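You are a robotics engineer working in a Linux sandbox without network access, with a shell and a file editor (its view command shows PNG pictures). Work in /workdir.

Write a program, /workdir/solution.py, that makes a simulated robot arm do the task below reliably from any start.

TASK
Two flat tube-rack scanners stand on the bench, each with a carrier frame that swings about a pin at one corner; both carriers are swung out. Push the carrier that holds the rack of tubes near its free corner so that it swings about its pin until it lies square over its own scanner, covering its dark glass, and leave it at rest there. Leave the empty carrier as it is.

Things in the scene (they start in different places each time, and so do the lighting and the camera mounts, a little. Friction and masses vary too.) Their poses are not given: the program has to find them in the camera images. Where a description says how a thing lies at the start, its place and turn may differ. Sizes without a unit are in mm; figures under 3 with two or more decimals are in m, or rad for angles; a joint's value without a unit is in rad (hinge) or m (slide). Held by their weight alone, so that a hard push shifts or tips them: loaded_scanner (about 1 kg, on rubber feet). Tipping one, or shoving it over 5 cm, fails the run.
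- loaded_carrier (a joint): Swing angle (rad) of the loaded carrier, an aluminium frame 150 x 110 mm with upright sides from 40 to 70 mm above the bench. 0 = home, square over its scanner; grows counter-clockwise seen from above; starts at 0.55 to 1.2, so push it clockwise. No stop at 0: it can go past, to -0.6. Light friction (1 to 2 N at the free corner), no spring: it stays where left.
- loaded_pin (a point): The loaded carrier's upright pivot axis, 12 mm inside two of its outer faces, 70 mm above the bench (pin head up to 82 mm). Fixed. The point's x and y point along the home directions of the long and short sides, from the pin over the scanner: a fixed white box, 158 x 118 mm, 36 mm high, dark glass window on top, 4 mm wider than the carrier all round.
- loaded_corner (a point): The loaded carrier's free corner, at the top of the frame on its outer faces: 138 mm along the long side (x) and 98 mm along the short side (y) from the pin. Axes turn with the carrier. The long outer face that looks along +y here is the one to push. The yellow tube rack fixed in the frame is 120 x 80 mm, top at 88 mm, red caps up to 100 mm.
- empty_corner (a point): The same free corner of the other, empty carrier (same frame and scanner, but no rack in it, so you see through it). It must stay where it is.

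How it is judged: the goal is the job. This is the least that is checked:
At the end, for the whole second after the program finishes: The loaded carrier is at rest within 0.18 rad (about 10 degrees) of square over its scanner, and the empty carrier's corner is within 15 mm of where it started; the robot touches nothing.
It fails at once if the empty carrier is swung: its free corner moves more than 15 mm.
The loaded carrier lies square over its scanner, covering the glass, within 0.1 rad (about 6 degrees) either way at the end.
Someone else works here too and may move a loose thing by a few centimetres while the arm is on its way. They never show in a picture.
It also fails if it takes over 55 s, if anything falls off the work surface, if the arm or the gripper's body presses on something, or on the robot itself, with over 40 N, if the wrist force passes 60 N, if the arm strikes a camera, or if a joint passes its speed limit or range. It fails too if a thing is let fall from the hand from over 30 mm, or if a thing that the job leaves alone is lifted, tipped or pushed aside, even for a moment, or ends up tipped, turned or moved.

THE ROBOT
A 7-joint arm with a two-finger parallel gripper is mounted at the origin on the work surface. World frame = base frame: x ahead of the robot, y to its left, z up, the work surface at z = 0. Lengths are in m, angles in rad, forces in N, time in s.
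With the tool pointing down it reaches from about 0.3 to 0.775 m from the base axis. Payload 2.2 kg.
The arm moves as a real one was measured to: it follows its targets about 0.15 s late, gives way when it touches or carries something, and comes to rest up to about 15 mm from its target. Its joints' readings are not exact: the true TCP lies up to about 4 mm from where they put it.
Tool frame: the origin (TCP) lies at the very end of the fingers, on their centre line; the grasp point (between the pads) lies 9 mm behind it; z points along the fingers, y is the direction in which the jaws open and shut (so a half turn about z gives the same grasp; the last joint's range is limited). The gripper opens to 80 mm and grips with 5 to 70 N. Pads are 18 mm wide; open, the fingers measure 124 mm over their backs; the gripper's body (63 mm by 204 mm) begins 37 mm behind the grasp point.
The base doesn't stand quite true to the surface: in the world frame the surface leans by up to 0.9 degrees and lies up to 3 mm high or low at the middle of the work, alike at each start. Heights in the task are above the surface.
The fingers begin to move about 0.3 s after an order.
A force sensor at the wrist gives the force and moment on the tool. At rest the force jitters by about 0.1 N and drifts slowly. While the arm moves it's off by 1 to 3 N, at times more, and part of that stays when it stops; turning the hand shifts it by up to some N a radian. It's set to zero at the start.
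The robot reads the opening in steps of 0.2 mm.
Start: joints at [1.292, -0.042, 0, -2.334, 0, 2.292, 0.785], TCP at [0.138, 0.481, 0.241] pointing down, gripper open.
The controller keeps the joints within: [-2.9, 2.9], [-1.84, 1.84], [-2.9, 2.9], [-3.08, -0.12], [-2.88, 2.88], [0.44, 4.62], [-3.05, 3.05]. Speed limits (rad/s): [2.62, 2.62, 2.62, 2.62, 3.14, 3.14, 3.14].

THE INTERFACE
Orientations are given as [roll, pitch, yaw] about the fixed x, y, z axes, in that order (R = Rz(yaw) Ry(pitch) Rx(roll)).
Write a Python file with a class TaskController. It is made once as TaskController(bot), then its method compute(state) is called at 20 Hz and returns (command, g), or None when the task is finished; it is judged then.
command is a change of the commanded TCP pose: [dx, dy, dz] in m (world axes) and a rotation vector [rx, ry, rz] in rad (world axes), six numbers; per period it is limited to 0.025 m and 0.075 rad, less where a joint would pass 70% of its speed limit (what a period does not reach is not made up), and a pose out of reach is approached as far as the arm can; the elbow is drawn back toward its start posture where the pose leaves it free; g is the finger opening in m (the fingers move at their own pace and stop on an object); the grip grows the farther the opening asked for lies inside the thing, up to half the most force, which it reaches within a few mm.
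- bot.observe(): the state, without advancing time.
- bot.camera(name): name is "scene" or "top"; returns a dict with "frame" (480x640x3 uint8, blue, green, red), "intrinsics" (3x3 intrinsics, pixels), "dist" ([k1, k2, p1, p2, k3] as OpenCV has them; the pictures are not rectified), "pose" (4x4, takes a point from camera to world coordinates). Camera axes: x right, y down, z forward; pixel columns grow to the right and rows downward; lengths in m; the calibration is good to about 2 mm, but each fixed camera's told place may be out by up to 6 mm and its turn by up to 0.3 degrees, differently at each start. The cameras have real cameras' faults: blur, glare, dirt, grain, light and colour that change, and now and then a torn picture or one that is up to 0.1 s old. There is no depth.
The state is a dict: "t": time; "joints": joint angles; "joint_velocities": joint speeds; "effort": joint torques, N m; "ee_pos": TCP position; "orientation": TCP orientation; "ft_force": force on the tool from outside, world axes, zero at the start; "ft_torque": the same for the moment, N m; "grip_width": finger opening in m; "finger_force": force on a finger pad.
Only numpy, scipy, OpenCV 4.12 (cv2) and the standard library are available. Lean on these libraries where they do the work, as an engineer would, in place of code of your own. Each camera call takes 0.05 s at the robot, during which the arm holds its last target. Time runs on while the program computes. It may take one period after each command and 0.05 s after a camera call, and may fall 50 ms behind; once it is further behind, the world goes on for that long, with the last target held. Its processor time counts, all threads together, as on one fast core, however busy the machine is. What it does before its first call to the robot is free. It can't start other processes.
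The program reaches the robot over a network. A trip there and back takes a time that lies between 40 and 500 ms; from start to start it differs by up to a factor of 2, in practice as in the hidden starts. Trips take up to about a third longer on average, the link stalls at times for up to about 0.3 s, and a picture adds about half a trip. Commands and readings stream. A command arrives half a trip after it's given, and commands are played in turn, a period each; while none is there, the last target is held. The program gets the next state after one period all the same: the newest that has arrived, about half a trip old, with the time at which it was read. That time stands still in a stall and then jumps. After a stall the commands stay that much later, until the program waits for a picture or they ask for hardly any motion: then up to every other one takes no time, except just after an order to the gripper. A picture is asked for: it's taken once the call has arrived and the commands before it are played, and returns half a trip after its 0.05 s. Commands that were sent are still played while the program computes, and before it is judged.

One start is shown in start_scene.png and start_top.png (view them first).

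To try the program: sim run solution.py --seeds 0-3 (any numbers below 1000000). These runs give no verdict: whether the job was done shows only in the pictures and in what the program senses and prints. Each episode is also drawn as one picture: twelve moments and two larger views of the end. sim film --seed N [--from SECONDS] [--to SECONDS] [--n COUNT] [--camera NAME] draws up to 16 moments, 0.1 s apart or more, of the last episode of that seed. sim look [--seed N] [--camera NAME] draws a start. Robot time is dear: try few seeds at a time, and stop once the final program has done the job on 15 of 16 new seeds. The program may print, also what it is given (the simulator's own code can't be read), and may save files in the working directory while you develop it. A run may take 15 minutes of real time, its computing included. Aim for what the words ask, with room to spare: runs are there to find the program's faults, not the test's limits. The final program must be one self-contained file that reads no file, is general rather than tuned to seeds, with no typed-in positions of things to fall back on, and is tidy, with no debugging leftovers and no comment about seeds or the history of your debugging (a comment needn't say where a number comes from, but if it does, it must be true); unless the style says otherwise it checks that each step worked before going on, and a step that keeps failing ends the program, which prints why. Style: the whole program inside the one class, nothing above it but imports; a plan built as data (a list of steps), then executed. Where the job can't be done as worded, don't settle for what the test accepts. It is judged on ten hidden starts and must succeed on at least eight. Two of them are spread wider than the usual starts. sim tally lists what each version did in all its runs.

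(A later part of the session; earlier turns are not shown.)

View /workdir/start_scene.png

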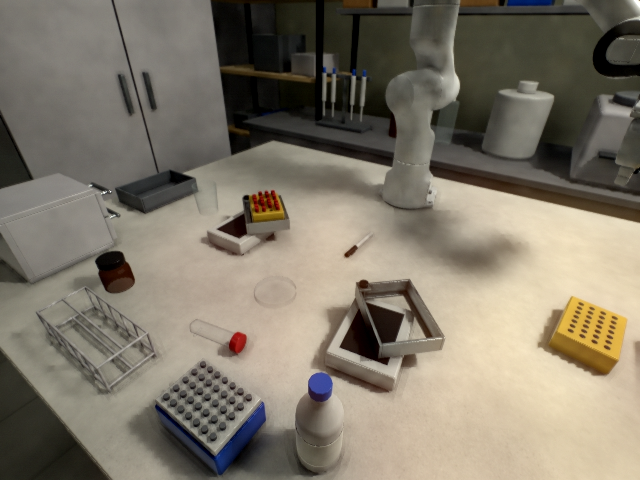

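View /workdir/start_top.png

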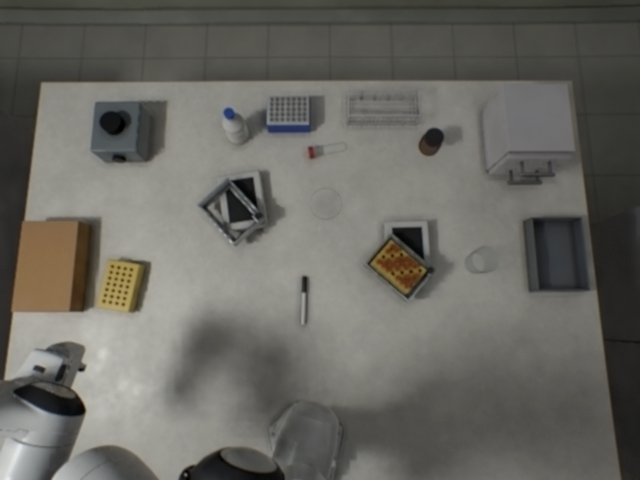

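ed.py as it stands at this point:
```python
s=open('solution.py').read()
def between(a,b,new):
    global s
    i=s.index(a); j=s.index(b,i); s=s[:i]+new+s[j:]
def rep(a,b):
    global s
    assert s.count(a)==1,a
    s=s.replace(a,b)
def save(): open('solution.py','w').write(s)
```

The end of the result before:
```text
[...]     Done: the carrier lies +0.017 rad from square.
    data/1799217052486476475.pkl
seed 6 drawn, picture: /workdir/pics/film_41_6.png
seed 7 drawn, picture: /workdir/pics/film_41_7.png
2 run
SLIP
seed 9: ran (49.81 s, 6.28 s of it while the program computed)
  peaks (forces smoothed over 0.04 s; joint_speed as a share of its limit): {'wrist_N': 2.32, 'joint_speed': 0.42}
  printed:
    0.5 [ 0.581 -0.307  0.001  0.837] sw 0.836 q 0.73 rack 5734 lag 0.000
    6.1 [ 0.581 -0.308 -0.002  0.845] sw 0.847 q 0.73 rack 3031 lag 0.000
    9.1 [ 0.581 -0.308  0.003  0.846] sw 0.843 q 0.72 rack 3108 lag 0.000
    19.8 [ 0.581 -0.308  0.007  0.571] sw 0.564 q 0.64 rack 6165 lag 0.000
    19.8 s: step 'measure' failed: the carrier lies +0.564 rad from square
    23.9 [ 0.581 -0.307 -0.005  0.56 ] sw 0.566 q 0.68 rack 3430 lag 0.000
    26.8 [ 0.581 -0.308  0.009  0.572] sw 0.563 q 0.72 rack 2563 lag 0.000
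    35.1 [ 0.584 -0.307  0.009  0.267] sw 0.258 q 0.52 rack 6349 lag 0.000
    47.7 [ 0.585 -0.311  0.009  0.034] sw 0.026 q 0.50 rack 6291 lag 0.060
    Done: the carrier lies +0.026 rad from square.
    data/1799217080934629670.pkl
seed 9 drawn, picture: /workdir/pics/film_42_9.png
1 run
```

```bash
cd /workdir; sed -n 1,375p solution.py; python3 -m pyflakes solution.py 2>&1 | head; awk 'length>110' solution.py
```

```text
import itertools
from collections import Counter, deque

import cv2
import numpy as np
from scipy.optimize import least_squares
from scipy.spatial.transform import Rotation


class TaskController:
    """Swings the loaded carrier home with one finger of the open hand.

    A drawn model of the scanner is fitted to both cameras. Its pose is (pin x, pin y, home yaw,
    carrier yaw). The finger follows an arc about the pin, the rest of the hand trailing behind.
    The first push stops short of home; measuring its result cancels the errors of the cameras'
    and the arm's calibration for the second.
    """

    class StepFailed(Exception):
        """A step's check did not pass; the message says why."""

    # Boxes as (x0, x1, y0, y1, z0, z1), from the point of the bench under the pin.
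    SCANNER = (-0.016, 0.142, -0.016, 0.102, 0.003, 0.036)
    GLASS = (0.003, 0.123, 0.003, 0.083, 0.036, 0.036)
    FRAME = (-0.012, 0.138, -0.012, 0.098, 0.040, 0.070)
    OPENING = (-0.008, 0.134, -0.008, 0.094, 0.070, 0.070)
    RACK = (0.003, 0.123, 0.003, 0.083, 0.045, 0.088)
    CAP_PITCH, CAP_RADIUS, CAP_TOP = 0.017, 0.0055, 0.100
    PIN_RADIUS, PIN_TOP = 0.009, 0.082

    # Surface labels of the drawn model; each side of a box and each cap has its own.
    LID, WINDOW, RIM, GAP, PIN = range(1, 6)
    SCANNER_SIDES, FRAME_SIDES, RACK_SIDES, RACK_TOP, CAPS = 6, 10, 14, 18, 19

    CAMERAS = ("top", "scene")
    DISPARITY_SHARE = (0.3, -0.7)  # how the cameras' disagreement about places is split
    CELL, CELLS = 0.002, 200       # cell size and side length of a flattened close view
    MIN_FIT = 0.28                 # share of the pictures' detail that the model must explain
    MIN_RACK_CELLS = 1800          # visible area needed to measure the carrier's yaw
    OPEN_SWING = 0.42              # swing that bares enough glass to measure the home yaw

    # The arm's modified Denavit-Hartenberg rows (a, d, alpha), and the hand as boxes about the TCP.
    LINKS = ((0, 0.333, 0), (0, 0, -np.pi / 2), (0, 0.316, np.pi / 2), (0.0825, 0, np.pi / 2),
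             (-0.0825, 0.384, -np.pi / 2), (0, 0, np.pi / 2), (0.088, 0, np.pi / 2))
    LINK_RADIUS = 0.075
    HAND = ((-0.018, 0.018, 0.032, 0.070, -0.050, 0.006),
            (-0.018, 0.018, -0.070, -0.032, -0.050, 0.006),
            (-0.036, 0.036, -0.110, 0.110, -0.125, -0.040),
            (-0.055, 0.055, -0.055, 0.055, -0.290, -0.110))

    PERIOD = 0.05
    JAWS = 0.08
    FINGER_EDGE = (0.052, -0.009)  # the pushing edge from the TCP: along the jaws, across them
    SKEW = 0.3                     # angle between the line of the jaws and the pushed face
    PUSH_ALONG = 0.100             # first contact along the long side, from the pin
    SLIDE = 0.012                  # drift to the corner per radian: a drift the other way would jam
    PUSH_Z, HOVER_Z = 0.052, 0.160
    RUN_UP, STANDOFF = 0.16, 0.018  # the hand comes down this far back on the arc, and out from it
    VIEW_TURN = 0.65               # turn about the base, from the rack, that clears both cameras
    TRAVEL_SPEED, NEAR_SPEED, PUSH_SPEED, TURN_SPEED = 0.26, 0.08, 0.04, 1.0
    CREEP_RATE, CREEP_SPAN, REACTION = 0.04, 0.04, 0.35
    TRIM_GAIN, TRIM_LIMIT = 0.05, 0.025
    FORCE_LIMIT = 10.0
    PAUSE_SWING = 0.2              # the first push aims this far short of home
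    ACCEPT = 0.05                  # the swing that the last check allows
    MOVED = 0.010                  # a larger shift means that the scanner was moved
    TRIES, DEADLINE = 3, 49.0

    def __init__(self, bot):
        self.bot = bot
        self.rack_centre = self.outline(self.RACK, 0).mean(axis=0)
        self.pin_head = self.drum((0, 0), self.PIN_RADIUS, self.FRAME[5], self.PIN_TOP)
        holes = self.rack_centre[:2] + self.CAP_PITCH * (np.array(list(np.ndindex(6, 4))) - [2.5, 1.5])
        self.caps = np.array([self.drum(h, self.CAP_RADIUS, self.RACK[5], self.CAP_TOP) for h in holes])

        self.state = bot.observe()
        self.start = np.r_[self.state["ee_pos"], self.state["orientation"][2]]
        self.goal = self.start               # hand poses are (x, y, z, yaw), fingers down
        self.sent = self.start
        self.trail = deque([self.start[:3]], maxlen=14)
        self.trim = np.zeros(3)

        self.pose = None
        self.disparity = np.zeros(2)
        self.along = self.PUSH_ALONG
        self.side = 1                        # +1 pushes clockwise, -1 takes back an overshoot
        self.wrist = np.pi / 2               # hand yaw less the direction of the jaws
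        self.touch = None                    # where the finger's edge stopped in the last push
        self.lag = {1: 0.0, -1: 0.0}         # seen carrier yaw less the one the finger implies

        # Each step: its name, its action, and the step to go back to if its check fails.
        plan = [
            ("survey", self.survey, "survey"),
            ("approach", self.approach, "survey"),
            ("lower", self.lower_and_recheck, "approach"),
            ("swing in", lambda: self.push(self.PAUSE_SWING), "approach"),
            ("measure", lambda: self.measure(2.5 * self.PAUSE_SWING), "approach"),
            ("return", self.hover, "measure"),
            ("lower again", self.lower, "measure"),
            ("square up", lambda: self.push(0.0), "measure"),
            ("verify", lambda: self.measure(self.ACCEPT), "return"),
        ]
        self.commands = self.execute(plan)

    def compute(self, state):
        self.state = state
        return next(self.commands, None)

    def execute(self, plan):
        names = [name for name, _, _ in plan]
        failures = Counter()
        index = 0
        while index < len(plan):
            name, action, fallback = plan[index]
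            try:
                yield from action()
                index += 1
            except self.StepFailed as reason:
                print(f"{self.state['t']:.1f} s: step '{name}' failed: {reason}")
                failures[name] += 1
                yield from self.withdraw()
                if failures[name] >= self.TRIES or self.state["t"] > self.DEADLINE:
                    print(f"Giving up at step '{name}': {reason}")
                    return
                index = names.index(fallback)
        print(f"Done: the carrier lies {self.swing():+.3f} rad from square.")

    # ---------------------------------------------------------------- steps

    def survey(self):
        """Find the loaded scanner with the arm out of the way."""
        if self.goal is not self.start:
            yield from self.travel(self.start)
        self.look(search=self.pose is None or self.swing() > self.OPEN_SWING)

    def hover(self):
        """Go above the start of the push."""
        self.side = 1 if self.swing() > 0 else -1
        self.choose_wrist()
        yield from self.travel(self.entry(self.HOVER_Z), 0.006)

    def approach(self):
        """Hover, following the scanner if it was moved meanwhile."""
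        for _ in range(self.TRIES):
            yield from self.hover()
            self.look()
            if self.off_entry() < self.MOVED:
                return
        raise self.StepFailed("the scanner does not stay in one place")

    def lower(self):
        yield from self.straight(self.entry(self.PUSH_Z), self.NEAR_SPEED)
        yield from self.settle(0.005)

    def lower_and_recheck(self):
        yield from self.lower()
        self.look()
        if self.off_entry() > self.MOVED:
            raise self.StepFailed("the carrier moved while the hand came down")

    def push(self, swing_left):
        """Follow the arc about the pin, creeping at the end until the finger is at its mark."""
        if abs(self.swing()) <= swing_left:
            return
        begin = self.pose[3] + self.side * self.RUN_UP
        mark = self.pose[2] + self.side * swing_left - self.lag[self.side]
        sweep = max(self.side * (begin - mark) - self.CREEP_SPAN, 0)

        def arc(turned):
            return self.station(begin - self.side * turned, slide=self.SLIDE * turned)

        yield from self.straight(arc(0), self.PUSH_SPEED)
        rest_force = np.array(self.state["ft_force"])
        yield from self.follow(lambda s: arc(s * sweep), self.PUSH_SPEED)
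        for creep in np.arange(0, 5 * self.CREEP_SPAN, self.CREEP_RATE * self.PERIOD):
            if self.side * (self.touching_yaw(self.finger()) - mark) < self.CREEP_RATE * self.REACTION:
                break
            self.guard(rest_force)
            yield self.command(arc(sweep + creep), trimming=False)
        else:
            raise self.StepFailed("the finger did not get to the end of its arc")
        for _ in range(10):
            yield self.command(self.goal, trimming=False)
        self.touch = self.finger()
        self.pose[3] = mark + self.lag[self.side]

    def measure(self, allowed_swing):
        """Clear the view, learn how the carrier followed the finger, and check its swing."""
        touch, self.touch = self.touch, None
        yield from self.withdraw()
        yield from self.travel(self.lookout())
        try:
            self.look()
        except self.StepFailed:
            yield from self.survey()
        if touch is not None:
            lag = self.pose[3] - self.touching_yaw(touch)
            if abs(lag) < self.PAUSE_SWING:
                self.lag[self.side] = lag
            else:  # the finger slipped past the corner
                self.along = self.PUSH_ALONG - 0.02
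        if abs(self.swing()) > allowed_swing:
            raise self.StepFailed(f"the carrier lies {self.swing():+.3f} rad from square")

    def withdraw(self):
        """If the hand is low, back away from the face and lift it."""
        if self.goal[2] < self.PUSH_Z + 0.001:
            yaw = self.goal[3] - self.wrist + self.side * self.SKEW
            away = self.station(yaw, self.STANDOFF) - self.station(yaw)
            yield from self.straight(self.goal + away, self.PUSH_SPEED, guarded=False)
        if self.goal[2] < self.HOVER_Z - 0.001:
            lifted = np.r_[self.goal[:2], self.HOVER_Z, self.goal[3]]
            yield from self.straight(lifted, 1.5 * self.NEAR_SPEED, guarded=False)

    # ---------------------------------------------------------------- pushing geometry

    def swing(self):
        return self.pose[3] - self.pose[2]

    def face(self):
        return self.FRAME[3] if self.side > 0 else self.FRAME[2]

    def edge(self):
        return np.array([self.FINGER_EDGE[0], self.side * self.FINGER_EDGE[1], 0])

    def station(self, yaw, gap=0.0, z=PUSH_Z, slide=0.0):
        """The hand's pose with the finger a gap away from the face of a carrier at this yaw."""
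        contact = (self.along + slide, self.face() + self.side * gap)
        tcp = self.place(self.place(-self.edge(), contact, -self.side * self.SKEW), self.pose[:2], yaw)
        return np.r_[tcp[:2], z, yaw - self.side * self.SKEW + self.wrist]

    def entry(self, z):
        return self.station(self.pose[3] + self.side * self.RUN_UP, self.STANDOFF, z)

    def off_entry(self):
        return np.linalg.norm(self.entry(0)[:2] - self.goal[:2])

    def lookout(self):
        """A pose left of the rack, as high and as far from the base as the start pose."""
        bearing = self.bearing(self.place(self.rack_centre, self.pose[:2], self.pose[3])) + self.VIEW_TURN
        position = self.place(self.start[:3], (0, 0), bearing - self.bearing(self.start))
        return np.r_[position, self.goal[3] + bearing - self.bearing(self.goal)]

    def finger(self):
        """Where the finger's pushing edge is, by the joints' readings."""
        return self.place(self.edge(), self.state["ee_pos"][:2], self.state["orientation"][2] - self.wrist)[:2]

    def touching_yaw(self, point):
        """The carrier yaw at which the pushed face passes through a point."""
        x, y = point - self.pose[:2]
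        yaw = np.arctan2(y, x) - np.arcsin(np.clip(self.face() / np.hypot(x, y), -1, 1))
        return self.pose[2] + self.wrap(yaw - self.pose[2])

    def last_joint(self, hand):
        return self.bearing(hand) - hand[3] + np.pi / 4

    def choose_wrist(self):
        """Turn the hand by half turns if the push would bring the last joint near its limits."""
        last_joint = self.last_joint(self.station(self.pose[2:].mean()))
        if abs(last_joint) + abs(self.swing()) / 2 > 2.4:
            self.wrist += np.pi * round(last_joint / np.pi)

    # ---------------------------------------------------------------- motion

    def command(self, goal, trimming=True):
        """One period's command, trimmed by how far the arm strays from the path just asked for."""
        self.goal = goal
        self.trail.append(goal[:3])
        if trimming:
            errors = np.array(self.trail) - self.state["ee_pos"]
            error = errors[np.linalg.norm(errors, axis=1).argmin()].clip(-0.01, 0.01)
            self.trim = np.clip(self.trim + self.TRIM_GAIN * error, -self.TRIM_LIMIT, self.TRIM_LIMIT)
        change = goal + np.r_[self.trim, 0] - self.sent
        self.sent = self.sent + change
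        return np.r_[change[:3], 0, 0, change[3]], self.JAWS

    def guard(self, rest_force):
        force = np.linalg.norm(self.state["ft_force"] - rest_force)
        if force > self.FORCE_LIMIT:
            raise self.StepFailed(f"the hand met a force of {force:.0f} N")
        if self.state["t"] > self.DEADLINE:
            raise self.StepFailed("time is up")

    def follow(self, path, speed, guarded=True):
        """Run smoothly along path(0..1) at a mean speed, watching the force and the clock."""
        strides = np.diff([path(s) for s in np.linspace(0, 1, 11)], axis=0)
        duration = max(np.linalg.norm(strides[:, :3], axis=1).sum() / speed,
                       abs(self.last_joint(path(1)) - self.last_joint(path(0))) / self.TURN_SPEED, 0.6)
        rest_force = np.array(self.state["ft_force"])
        for phase in np.linspace(0, np.pi, int(duration / self.PERIOD) + 1)[1:]:
            if guarded:
                self.guard(rest_force)
            yield self.command(path((1 - np.cos(phase)) / 2))

    def straight(self, end, speed, guarded=True):
        begin = self.goal
        yield from self.follow(lambda s: begin + s * (end - begin), speed, guarded)

    def travel(self, end, tolerance=0.012):
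        """Move above everything on the bench, curving round the robot's base."""
        first, last = (np.r_[np.hypot(*p[:2]), self.bearing(p), p[2:]] for p in (self.goal, end))

        def path(s):
            radius, bearing, z, yaw = first + s * (last - first)
            return np.array([radius * np.cos(bearing), radius * np.sin(bearing), z, yaw])

        yield from self.follow(path, self.TRAVEL_SPEED)
        yield from self.settle(tolerance)

    def settle(self, tolerance):
        """Hold the goal until the arm has come to rest near it."""
        recent = deque(maxlen=4)
        for _ in range(40):
            yield self.command(self.goal)
            recent.append(np.array(self.state["ee_pos"]))
            error = np.linalg.norm(recent[-1] - self.goal[:3])
            if len(recent) == 4 and error < tolerance and np.linalg.norm(recent[-1] - recent[0]) < tolerance / 3:
                return
        if error > tolerance + 0.008:
            raise self.StepFailed(f"the hand stopped {1000 * error:.0f} mm from its goal")

    # ---------------------------------------------------------------- measuring

    def look(self, search=False):
        """Update the pose from fresh pictures, taking new ones if the model does not fit them."""
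        for tries_left in reversed(range(self.TRIES)):
            shots = [dict(self.bot.camera(name)) for name in self.CAMERAS]
            self.state = self.bot.observe()
            for shot in shots:
                shot["clear"] = self.clear_of_arm(shot)
            try:
                self.pose, self.disparity = self.locate(shots) if search else self.track(shots)
                return
            except self.StepFailed:
                if not tries_left or self.state["t"] > self.DEADLINE:
                    raise

    def locate(self, shots):
        """Find the scanner anywhere on the bench; the glass and the pin tell its ends apart."""
        centre = self.find_rack(shots)
        views = [self.close_view(shot, centre) for shot in shots]
        centre, yaw = self.match_rack(views, centre, np.arange(0, np.pi, 0.07))
        guesses = [self.pose_about(centre, end - swing, end)
                   for end in (yaw, yaw - np.pi) for swing in np.arange(0.1, 1.6, 0.07)]
        guess = max(guesses, key=lambda pose: self.glass_evidence(views, pose))
        return self.best_fit(views, [guess], np.zeros(2), stiffness=(0, 0, 0, 0, 50, 50))

    def track(self, shots):
        """Find the scanner near its last pose; the home yaw is kept while the glass is hidden."""
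        home, expected = self.pose[2:]
        centre = self.place(self.rack_centre, self.pose[:2], expected)[:2]
        views = [self.close_view(shot, centre) for shot in shots]
        centre, yaw = self.match_rack(views, centre, expected + np.linspace(-1.05, 1.05, 31))
        matched = self.pose_about(centre, home, yaw)
        turned = self.pose_about(centre, home + yaw - expected, yaw)
        moved = np.linalg.norm(matched[:2] - self.pose[:2]) > 2 * self.MOVED
        guesses = [matched, self.pose] + ([turned] if abs(yaw - expected) > 0.1 else [])
        if not moved and abs(yaw - home) < self.OPEN_SWING:
            return self.best_fit(views, guesses[:2], self.disparity, stiffness=(0, 0, 1e3, 0, 1e4, 1e4))
        pose, disparity = self.best_fit(views, guesses, self.disparity, stiffness=(0, 0, 0, 0, 1e4, 1e4))
        if np.linalg.norm(pose[:2] - self.pose[:2]) < self.MOVED and abs(pose[3] - home) < self.OPEN_SWING:
            pose[2] = home
        return pose, disparity

    def find_rack(self, shots):
        """Rough place of the rack: yellow in both cameras at the rack's height, with red caps."""
        cell, origin, size = 0.005, np.array([0.15, -0.7]), (140, 280)
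        top, scene = (self.flatten(shot, origin, cell, size) for shot in shots)
        warm = top["warm"] * scene["warm"] * top["seen"] * scene["seen"]
        capped = warm * np.maximum(top["red"], scene["red"])
        _, best, _, spot = cv2.minMaxLoc(cv2.blur(warm, (17, 17)) * cv2.blur(capped, (17, 17)))
        if best < 0.05:
            raise self.StepFailed("no rack of red-capped tubes in sight")
        return origin + cell * np.array(spot)

        return self.place(self.edge(), self.state["ee_pos"][:2], self.state["orientation"][2] - self.wrist)[:2]
            if len(recent) == 4 and error < tolerance and np.linalg.norm(recent[-1] - recent[0]) < tolerance / 3:
```

```bash
cd /workdir; python3 - <<'E'
from ed import *
rep('''        return self.place(self.edge(), self.state["ee_pos"][:2], self.state["orientation"][2] - self.wrist)[:2]''','''        jaw_yaw = self.state["orientation"][2] - self.wrist
        return self.place(self.edge(), self.state["ee_pos"][:2], jaw_yaw)[:2]''')
rep('''            if len(recent) == 4 and error < tolerance and np.linalg.norm(recent[-1] - recent[0]) < tolerance / 3:''','''            still = len(recent) == 4 and np.linalg.norm(recent[-1] - recent[0]) < tolerance / 3
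            if still and error < tolerance:''')
rep('''    CREEP_RATE, CREEP_SPAN, REACTION = 0.04, 0.04, 0.35
''','''    CREEP_RATE, CREEP_SPAN = 0.04, 0.04  # rad/s and rad of the slow end of a push
    REACTION = 0.35                # time from reading the finger's place until it has stopped
''')
save()
E
sim run solution.py --seeds 100-115 | tee final.log | grep -v -e printed: -e drawn | sed 's/peaks (.*): //'
python3 - <<'E'
import re,cv2,numpy as np
ims=[]
for s,f in re.findall(r'seed (\d+) drawn, picture: (\S+)',open('/workdir/final.log').read()):
    im=cv2.imread(f)[-450:]; row=[]
    for v,h,(y0,y1,x0,x1) in((im[:,:600],45,(140,260,140,450)),(im[:,600:],75,(150,360,130,490))):
        a=v.astype('f4'); a/=np.median(a[y0:y1,x0:x1].reshape(-1,3),0)
        m=cv2.blur((((a[...,2]-a[...,0])/(a[...,2]+a[...,0]+.2)>.15)&(a[...,2]>.4)).astype('f4'),(31,31))[y0:y1,x0:x1]; x,y=cv2.minMaxLoc(m)[3]
        c=cv2.resize(cv2.getRectSubPix(v.copy(),(2*h,2*h),(x+x0,y+y0+(15 if h>50 else 0))),(240,240),interpolation=cv2.INTER_CUBIC); row.append(cv2.convertScaleAbs(c,alpha=240/np.percentile(c,98)))
    r=np.hstack(row); cv2.putText(r,s,(4,20),0,.7,(255,0,0),2); ims.append(r)
print(len(ims))
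while len(ims)%4: ims.append(ims[0]*0)
cv2.imwrite('/workdir/pics/ends.png',np.vstack([np.hstack(ims[i:i+4]) for i in range(0,len(ims),4)]))
E
sim tally
```

View /workdir/pics/ends.png

```text
seed 100: ran (34.53 s, 3.99 s of it while the program computed)
  {'wrist_N': 2.08, 'joint_speed': 0.53}
    Done: the carrier lies +0.023 rad from square.
seed 101: ran (30.44 s, 3.28 s of it while the program computed)
  {'wrist_N': 2.69, 'joint_speed': 0.38}
    Done: the carrier lies +0.018 rad from square.
seed 102: ran (29.09 s, 3.13 s of it while the program computed)
  {'wrist_N': 2.76, 'joint_speed': 0.48}
    Done: the carrier lies +0.023 rad from square.
seed 103: ran (35.39 s, 3.63 s of it while the program computed)
  {'wrist_N': 4.46, 'joint_speed': 0.41}
    Done: the carrier lies -0.013 rad from square.
seed 104: ran (33.39 s, 3.31 s of it while the program computed)
  {'wrist_N': 2.27, 'joint_speed': 0.49}
    Done: the carrier lies -0.022 rad from square.
seed 105: ran (36.78 s, 3.64 s of it while the program computed)
  {'wrist_N': 2.1, 'joint_speed': 0.51}
    Done: the carrier lies -0.008 rad from square.
seed 106: ran (32.37 s, 3.12 s of it while the program computed)
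  {'wrist_N': 4.01, 'joint_speed': 0.37}
    Done: the carrier lies +0.006 rad from square.
seed 107: ran (30.14 s, 3.26 s of it while the program computed)
  {'wrist_N': 2.55, 'joint_speed': 0.48}
    Done: the carrier lies +0.014 rad from square.
seed 108: ran (33.24 s, 3.39 s of it while the program computed)
  {'wrist_N': 2.35, 'joint_speed': 0.51}
    Done: the carrier lies -0.009 rad from square.
seed 109: ran (32.77 s, 3.82 s of it while the program computed)
  {'wrist_N': 2.63, 'joint_speed': 0.44}
    Done: the carrier lies -0.012 rad from square.
seed 110: ran (34.56 s, 3.23 s of it while the program computed)
  {'wrist_N': 2.44, 'joint_speed': 0.43}
    Done: the carrier lies -0.012 rad from square.
seed 111: ran (29.67 s, 3.46 s of it while the program computed)
  {'wrist_N': 2.55, 'joint_speed': 0.5}
    Done: the carrier lies -0.005 rad from square.
seed 112: ran (33.91 s, 3.92 s of it while the program computed)
  {'wrist_N': 2.31, 'joint_speed': 0.5}
    Done: the carrier lies -0.004 rad from square.
seed 113: ran (32.12 s, 3.54 s of it while the program computed)
  {'wrist_N': 2.3, 'joint_speed': 0.5}
    Done: the carrier lies +0.007 rad from square.
seed 114: ran (30.06 s, 3.32 s of it while the program computed)
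  {'wrist_N': 2.58, 'joint_speed': 0.41}
    Done: the carrier lies +0.002 rad from square.
seed 115: ran (33.87 s, 3.57 s of it while the program computed)
  {'wrist_N': 2.23, 'joint_speed': 0.41}
    Done: the carrier lies -0.022 rad from square.
16 run
16
version 1, grab.py: 4 runs, on seeds 0-3; peak wrist force 0 N, highest fall 0 mm, largest shift of a thing to be left alone 0 mm
version 2, grab.py: 20 runs, on seeds 4-23; peak wrist force 0 N, highest fall 0 mm, largest shift of a thing to be left alone 0 mm
version 3, dev.py: 4 runs, on seeds 0-3; peak wrist force 9 N, highest fall 0 mm, largest shift of a thing to be left alone 0 mm
version 4, dev.py: 4 runs, on seeds 0-3; peak wrist force 2 N, highest fall 0 mm, largest shift of a thing to be left alone 0 mm
version 5, dev.py: 6 runs, on seeds 4,8,14-16,22; peak wrist force 4 N, highest fall 0 mm, largest shift of a thing to be left alone 0 mm
version 6, dev.py: 1 runs, on seeds 5; peak wrist force 3 N, highest fall 0 mm, largest shift of a thing to be left alone 0 mm
version 7, dev.py: 2 runs, on seeds 6-7; peak wrist force 4 N, highest fall 0 mm, largest shift of a thing to be left alone 0 mm
version 8, dev.py: 1 runs, on seeds 9; peak wrist force 2 N, highest fall 0 mm, largest shift of a thing to be left alone 0 mm
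version 9, solution.py as it stands: 16 runs, on seeds 100-115; peak wrist force 4 N, highest fall 0 mm, largest shift of a thing to be left alone 0 mm
```

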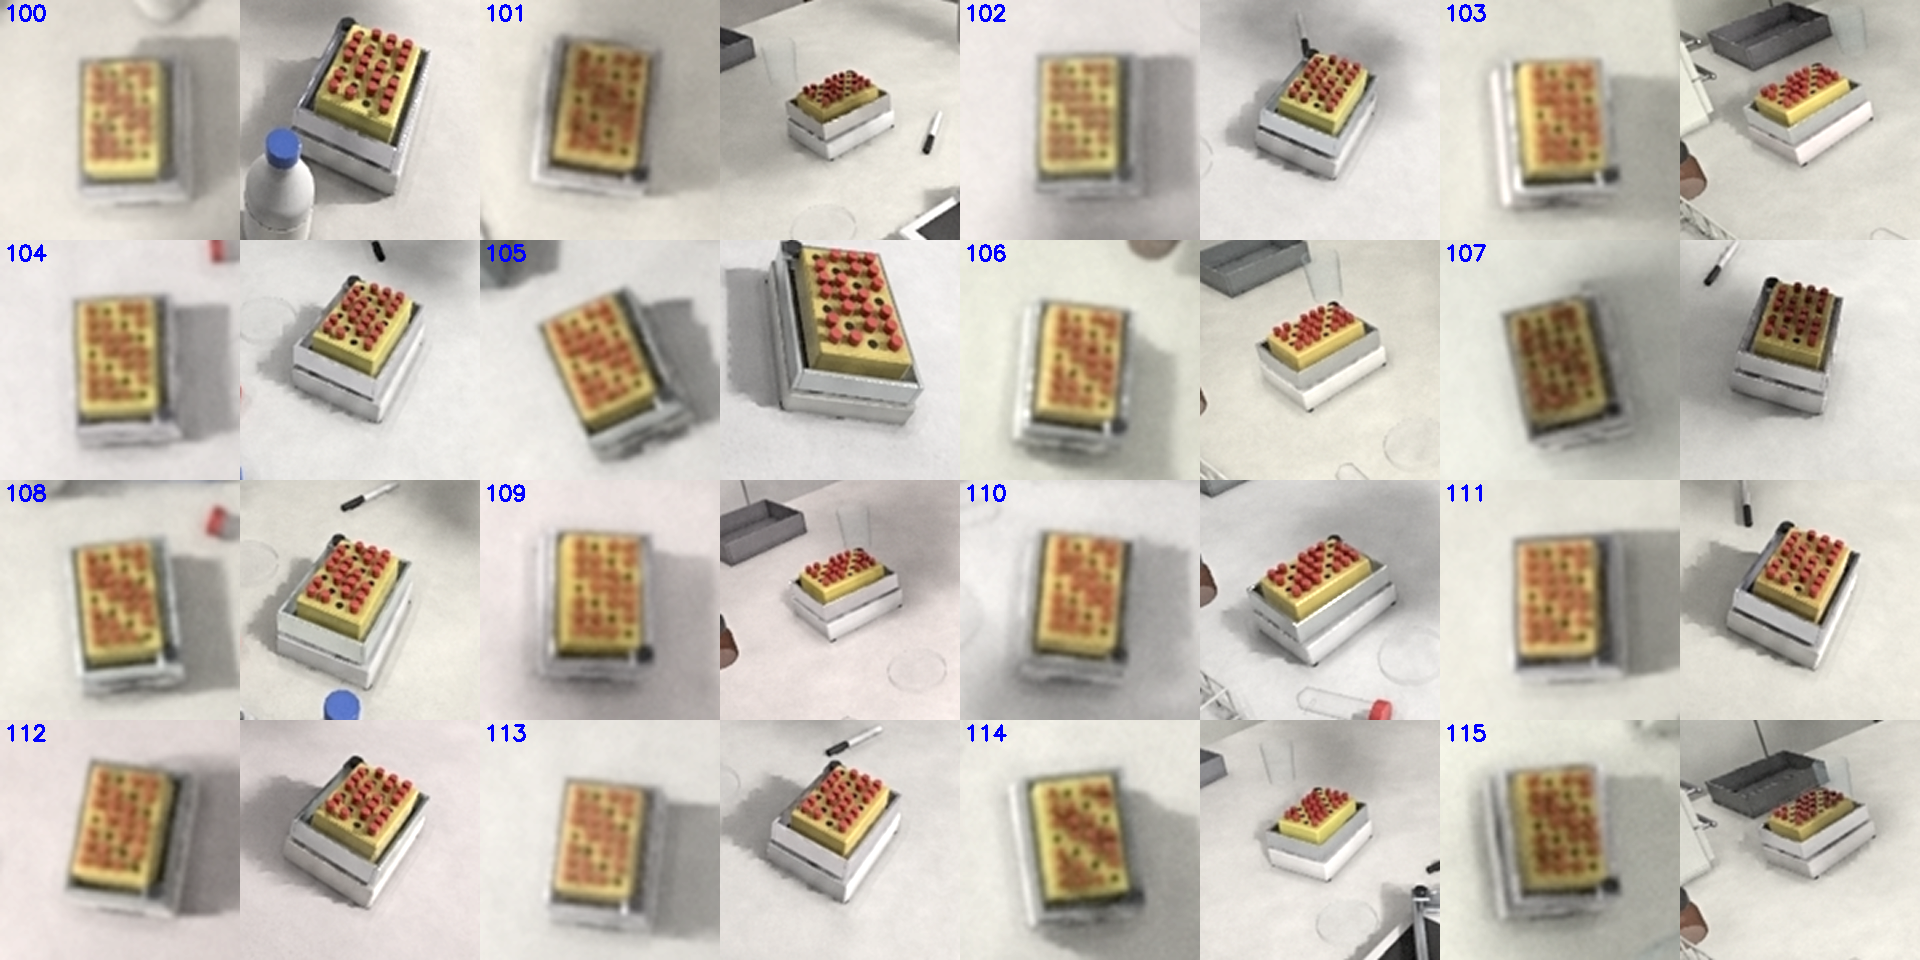

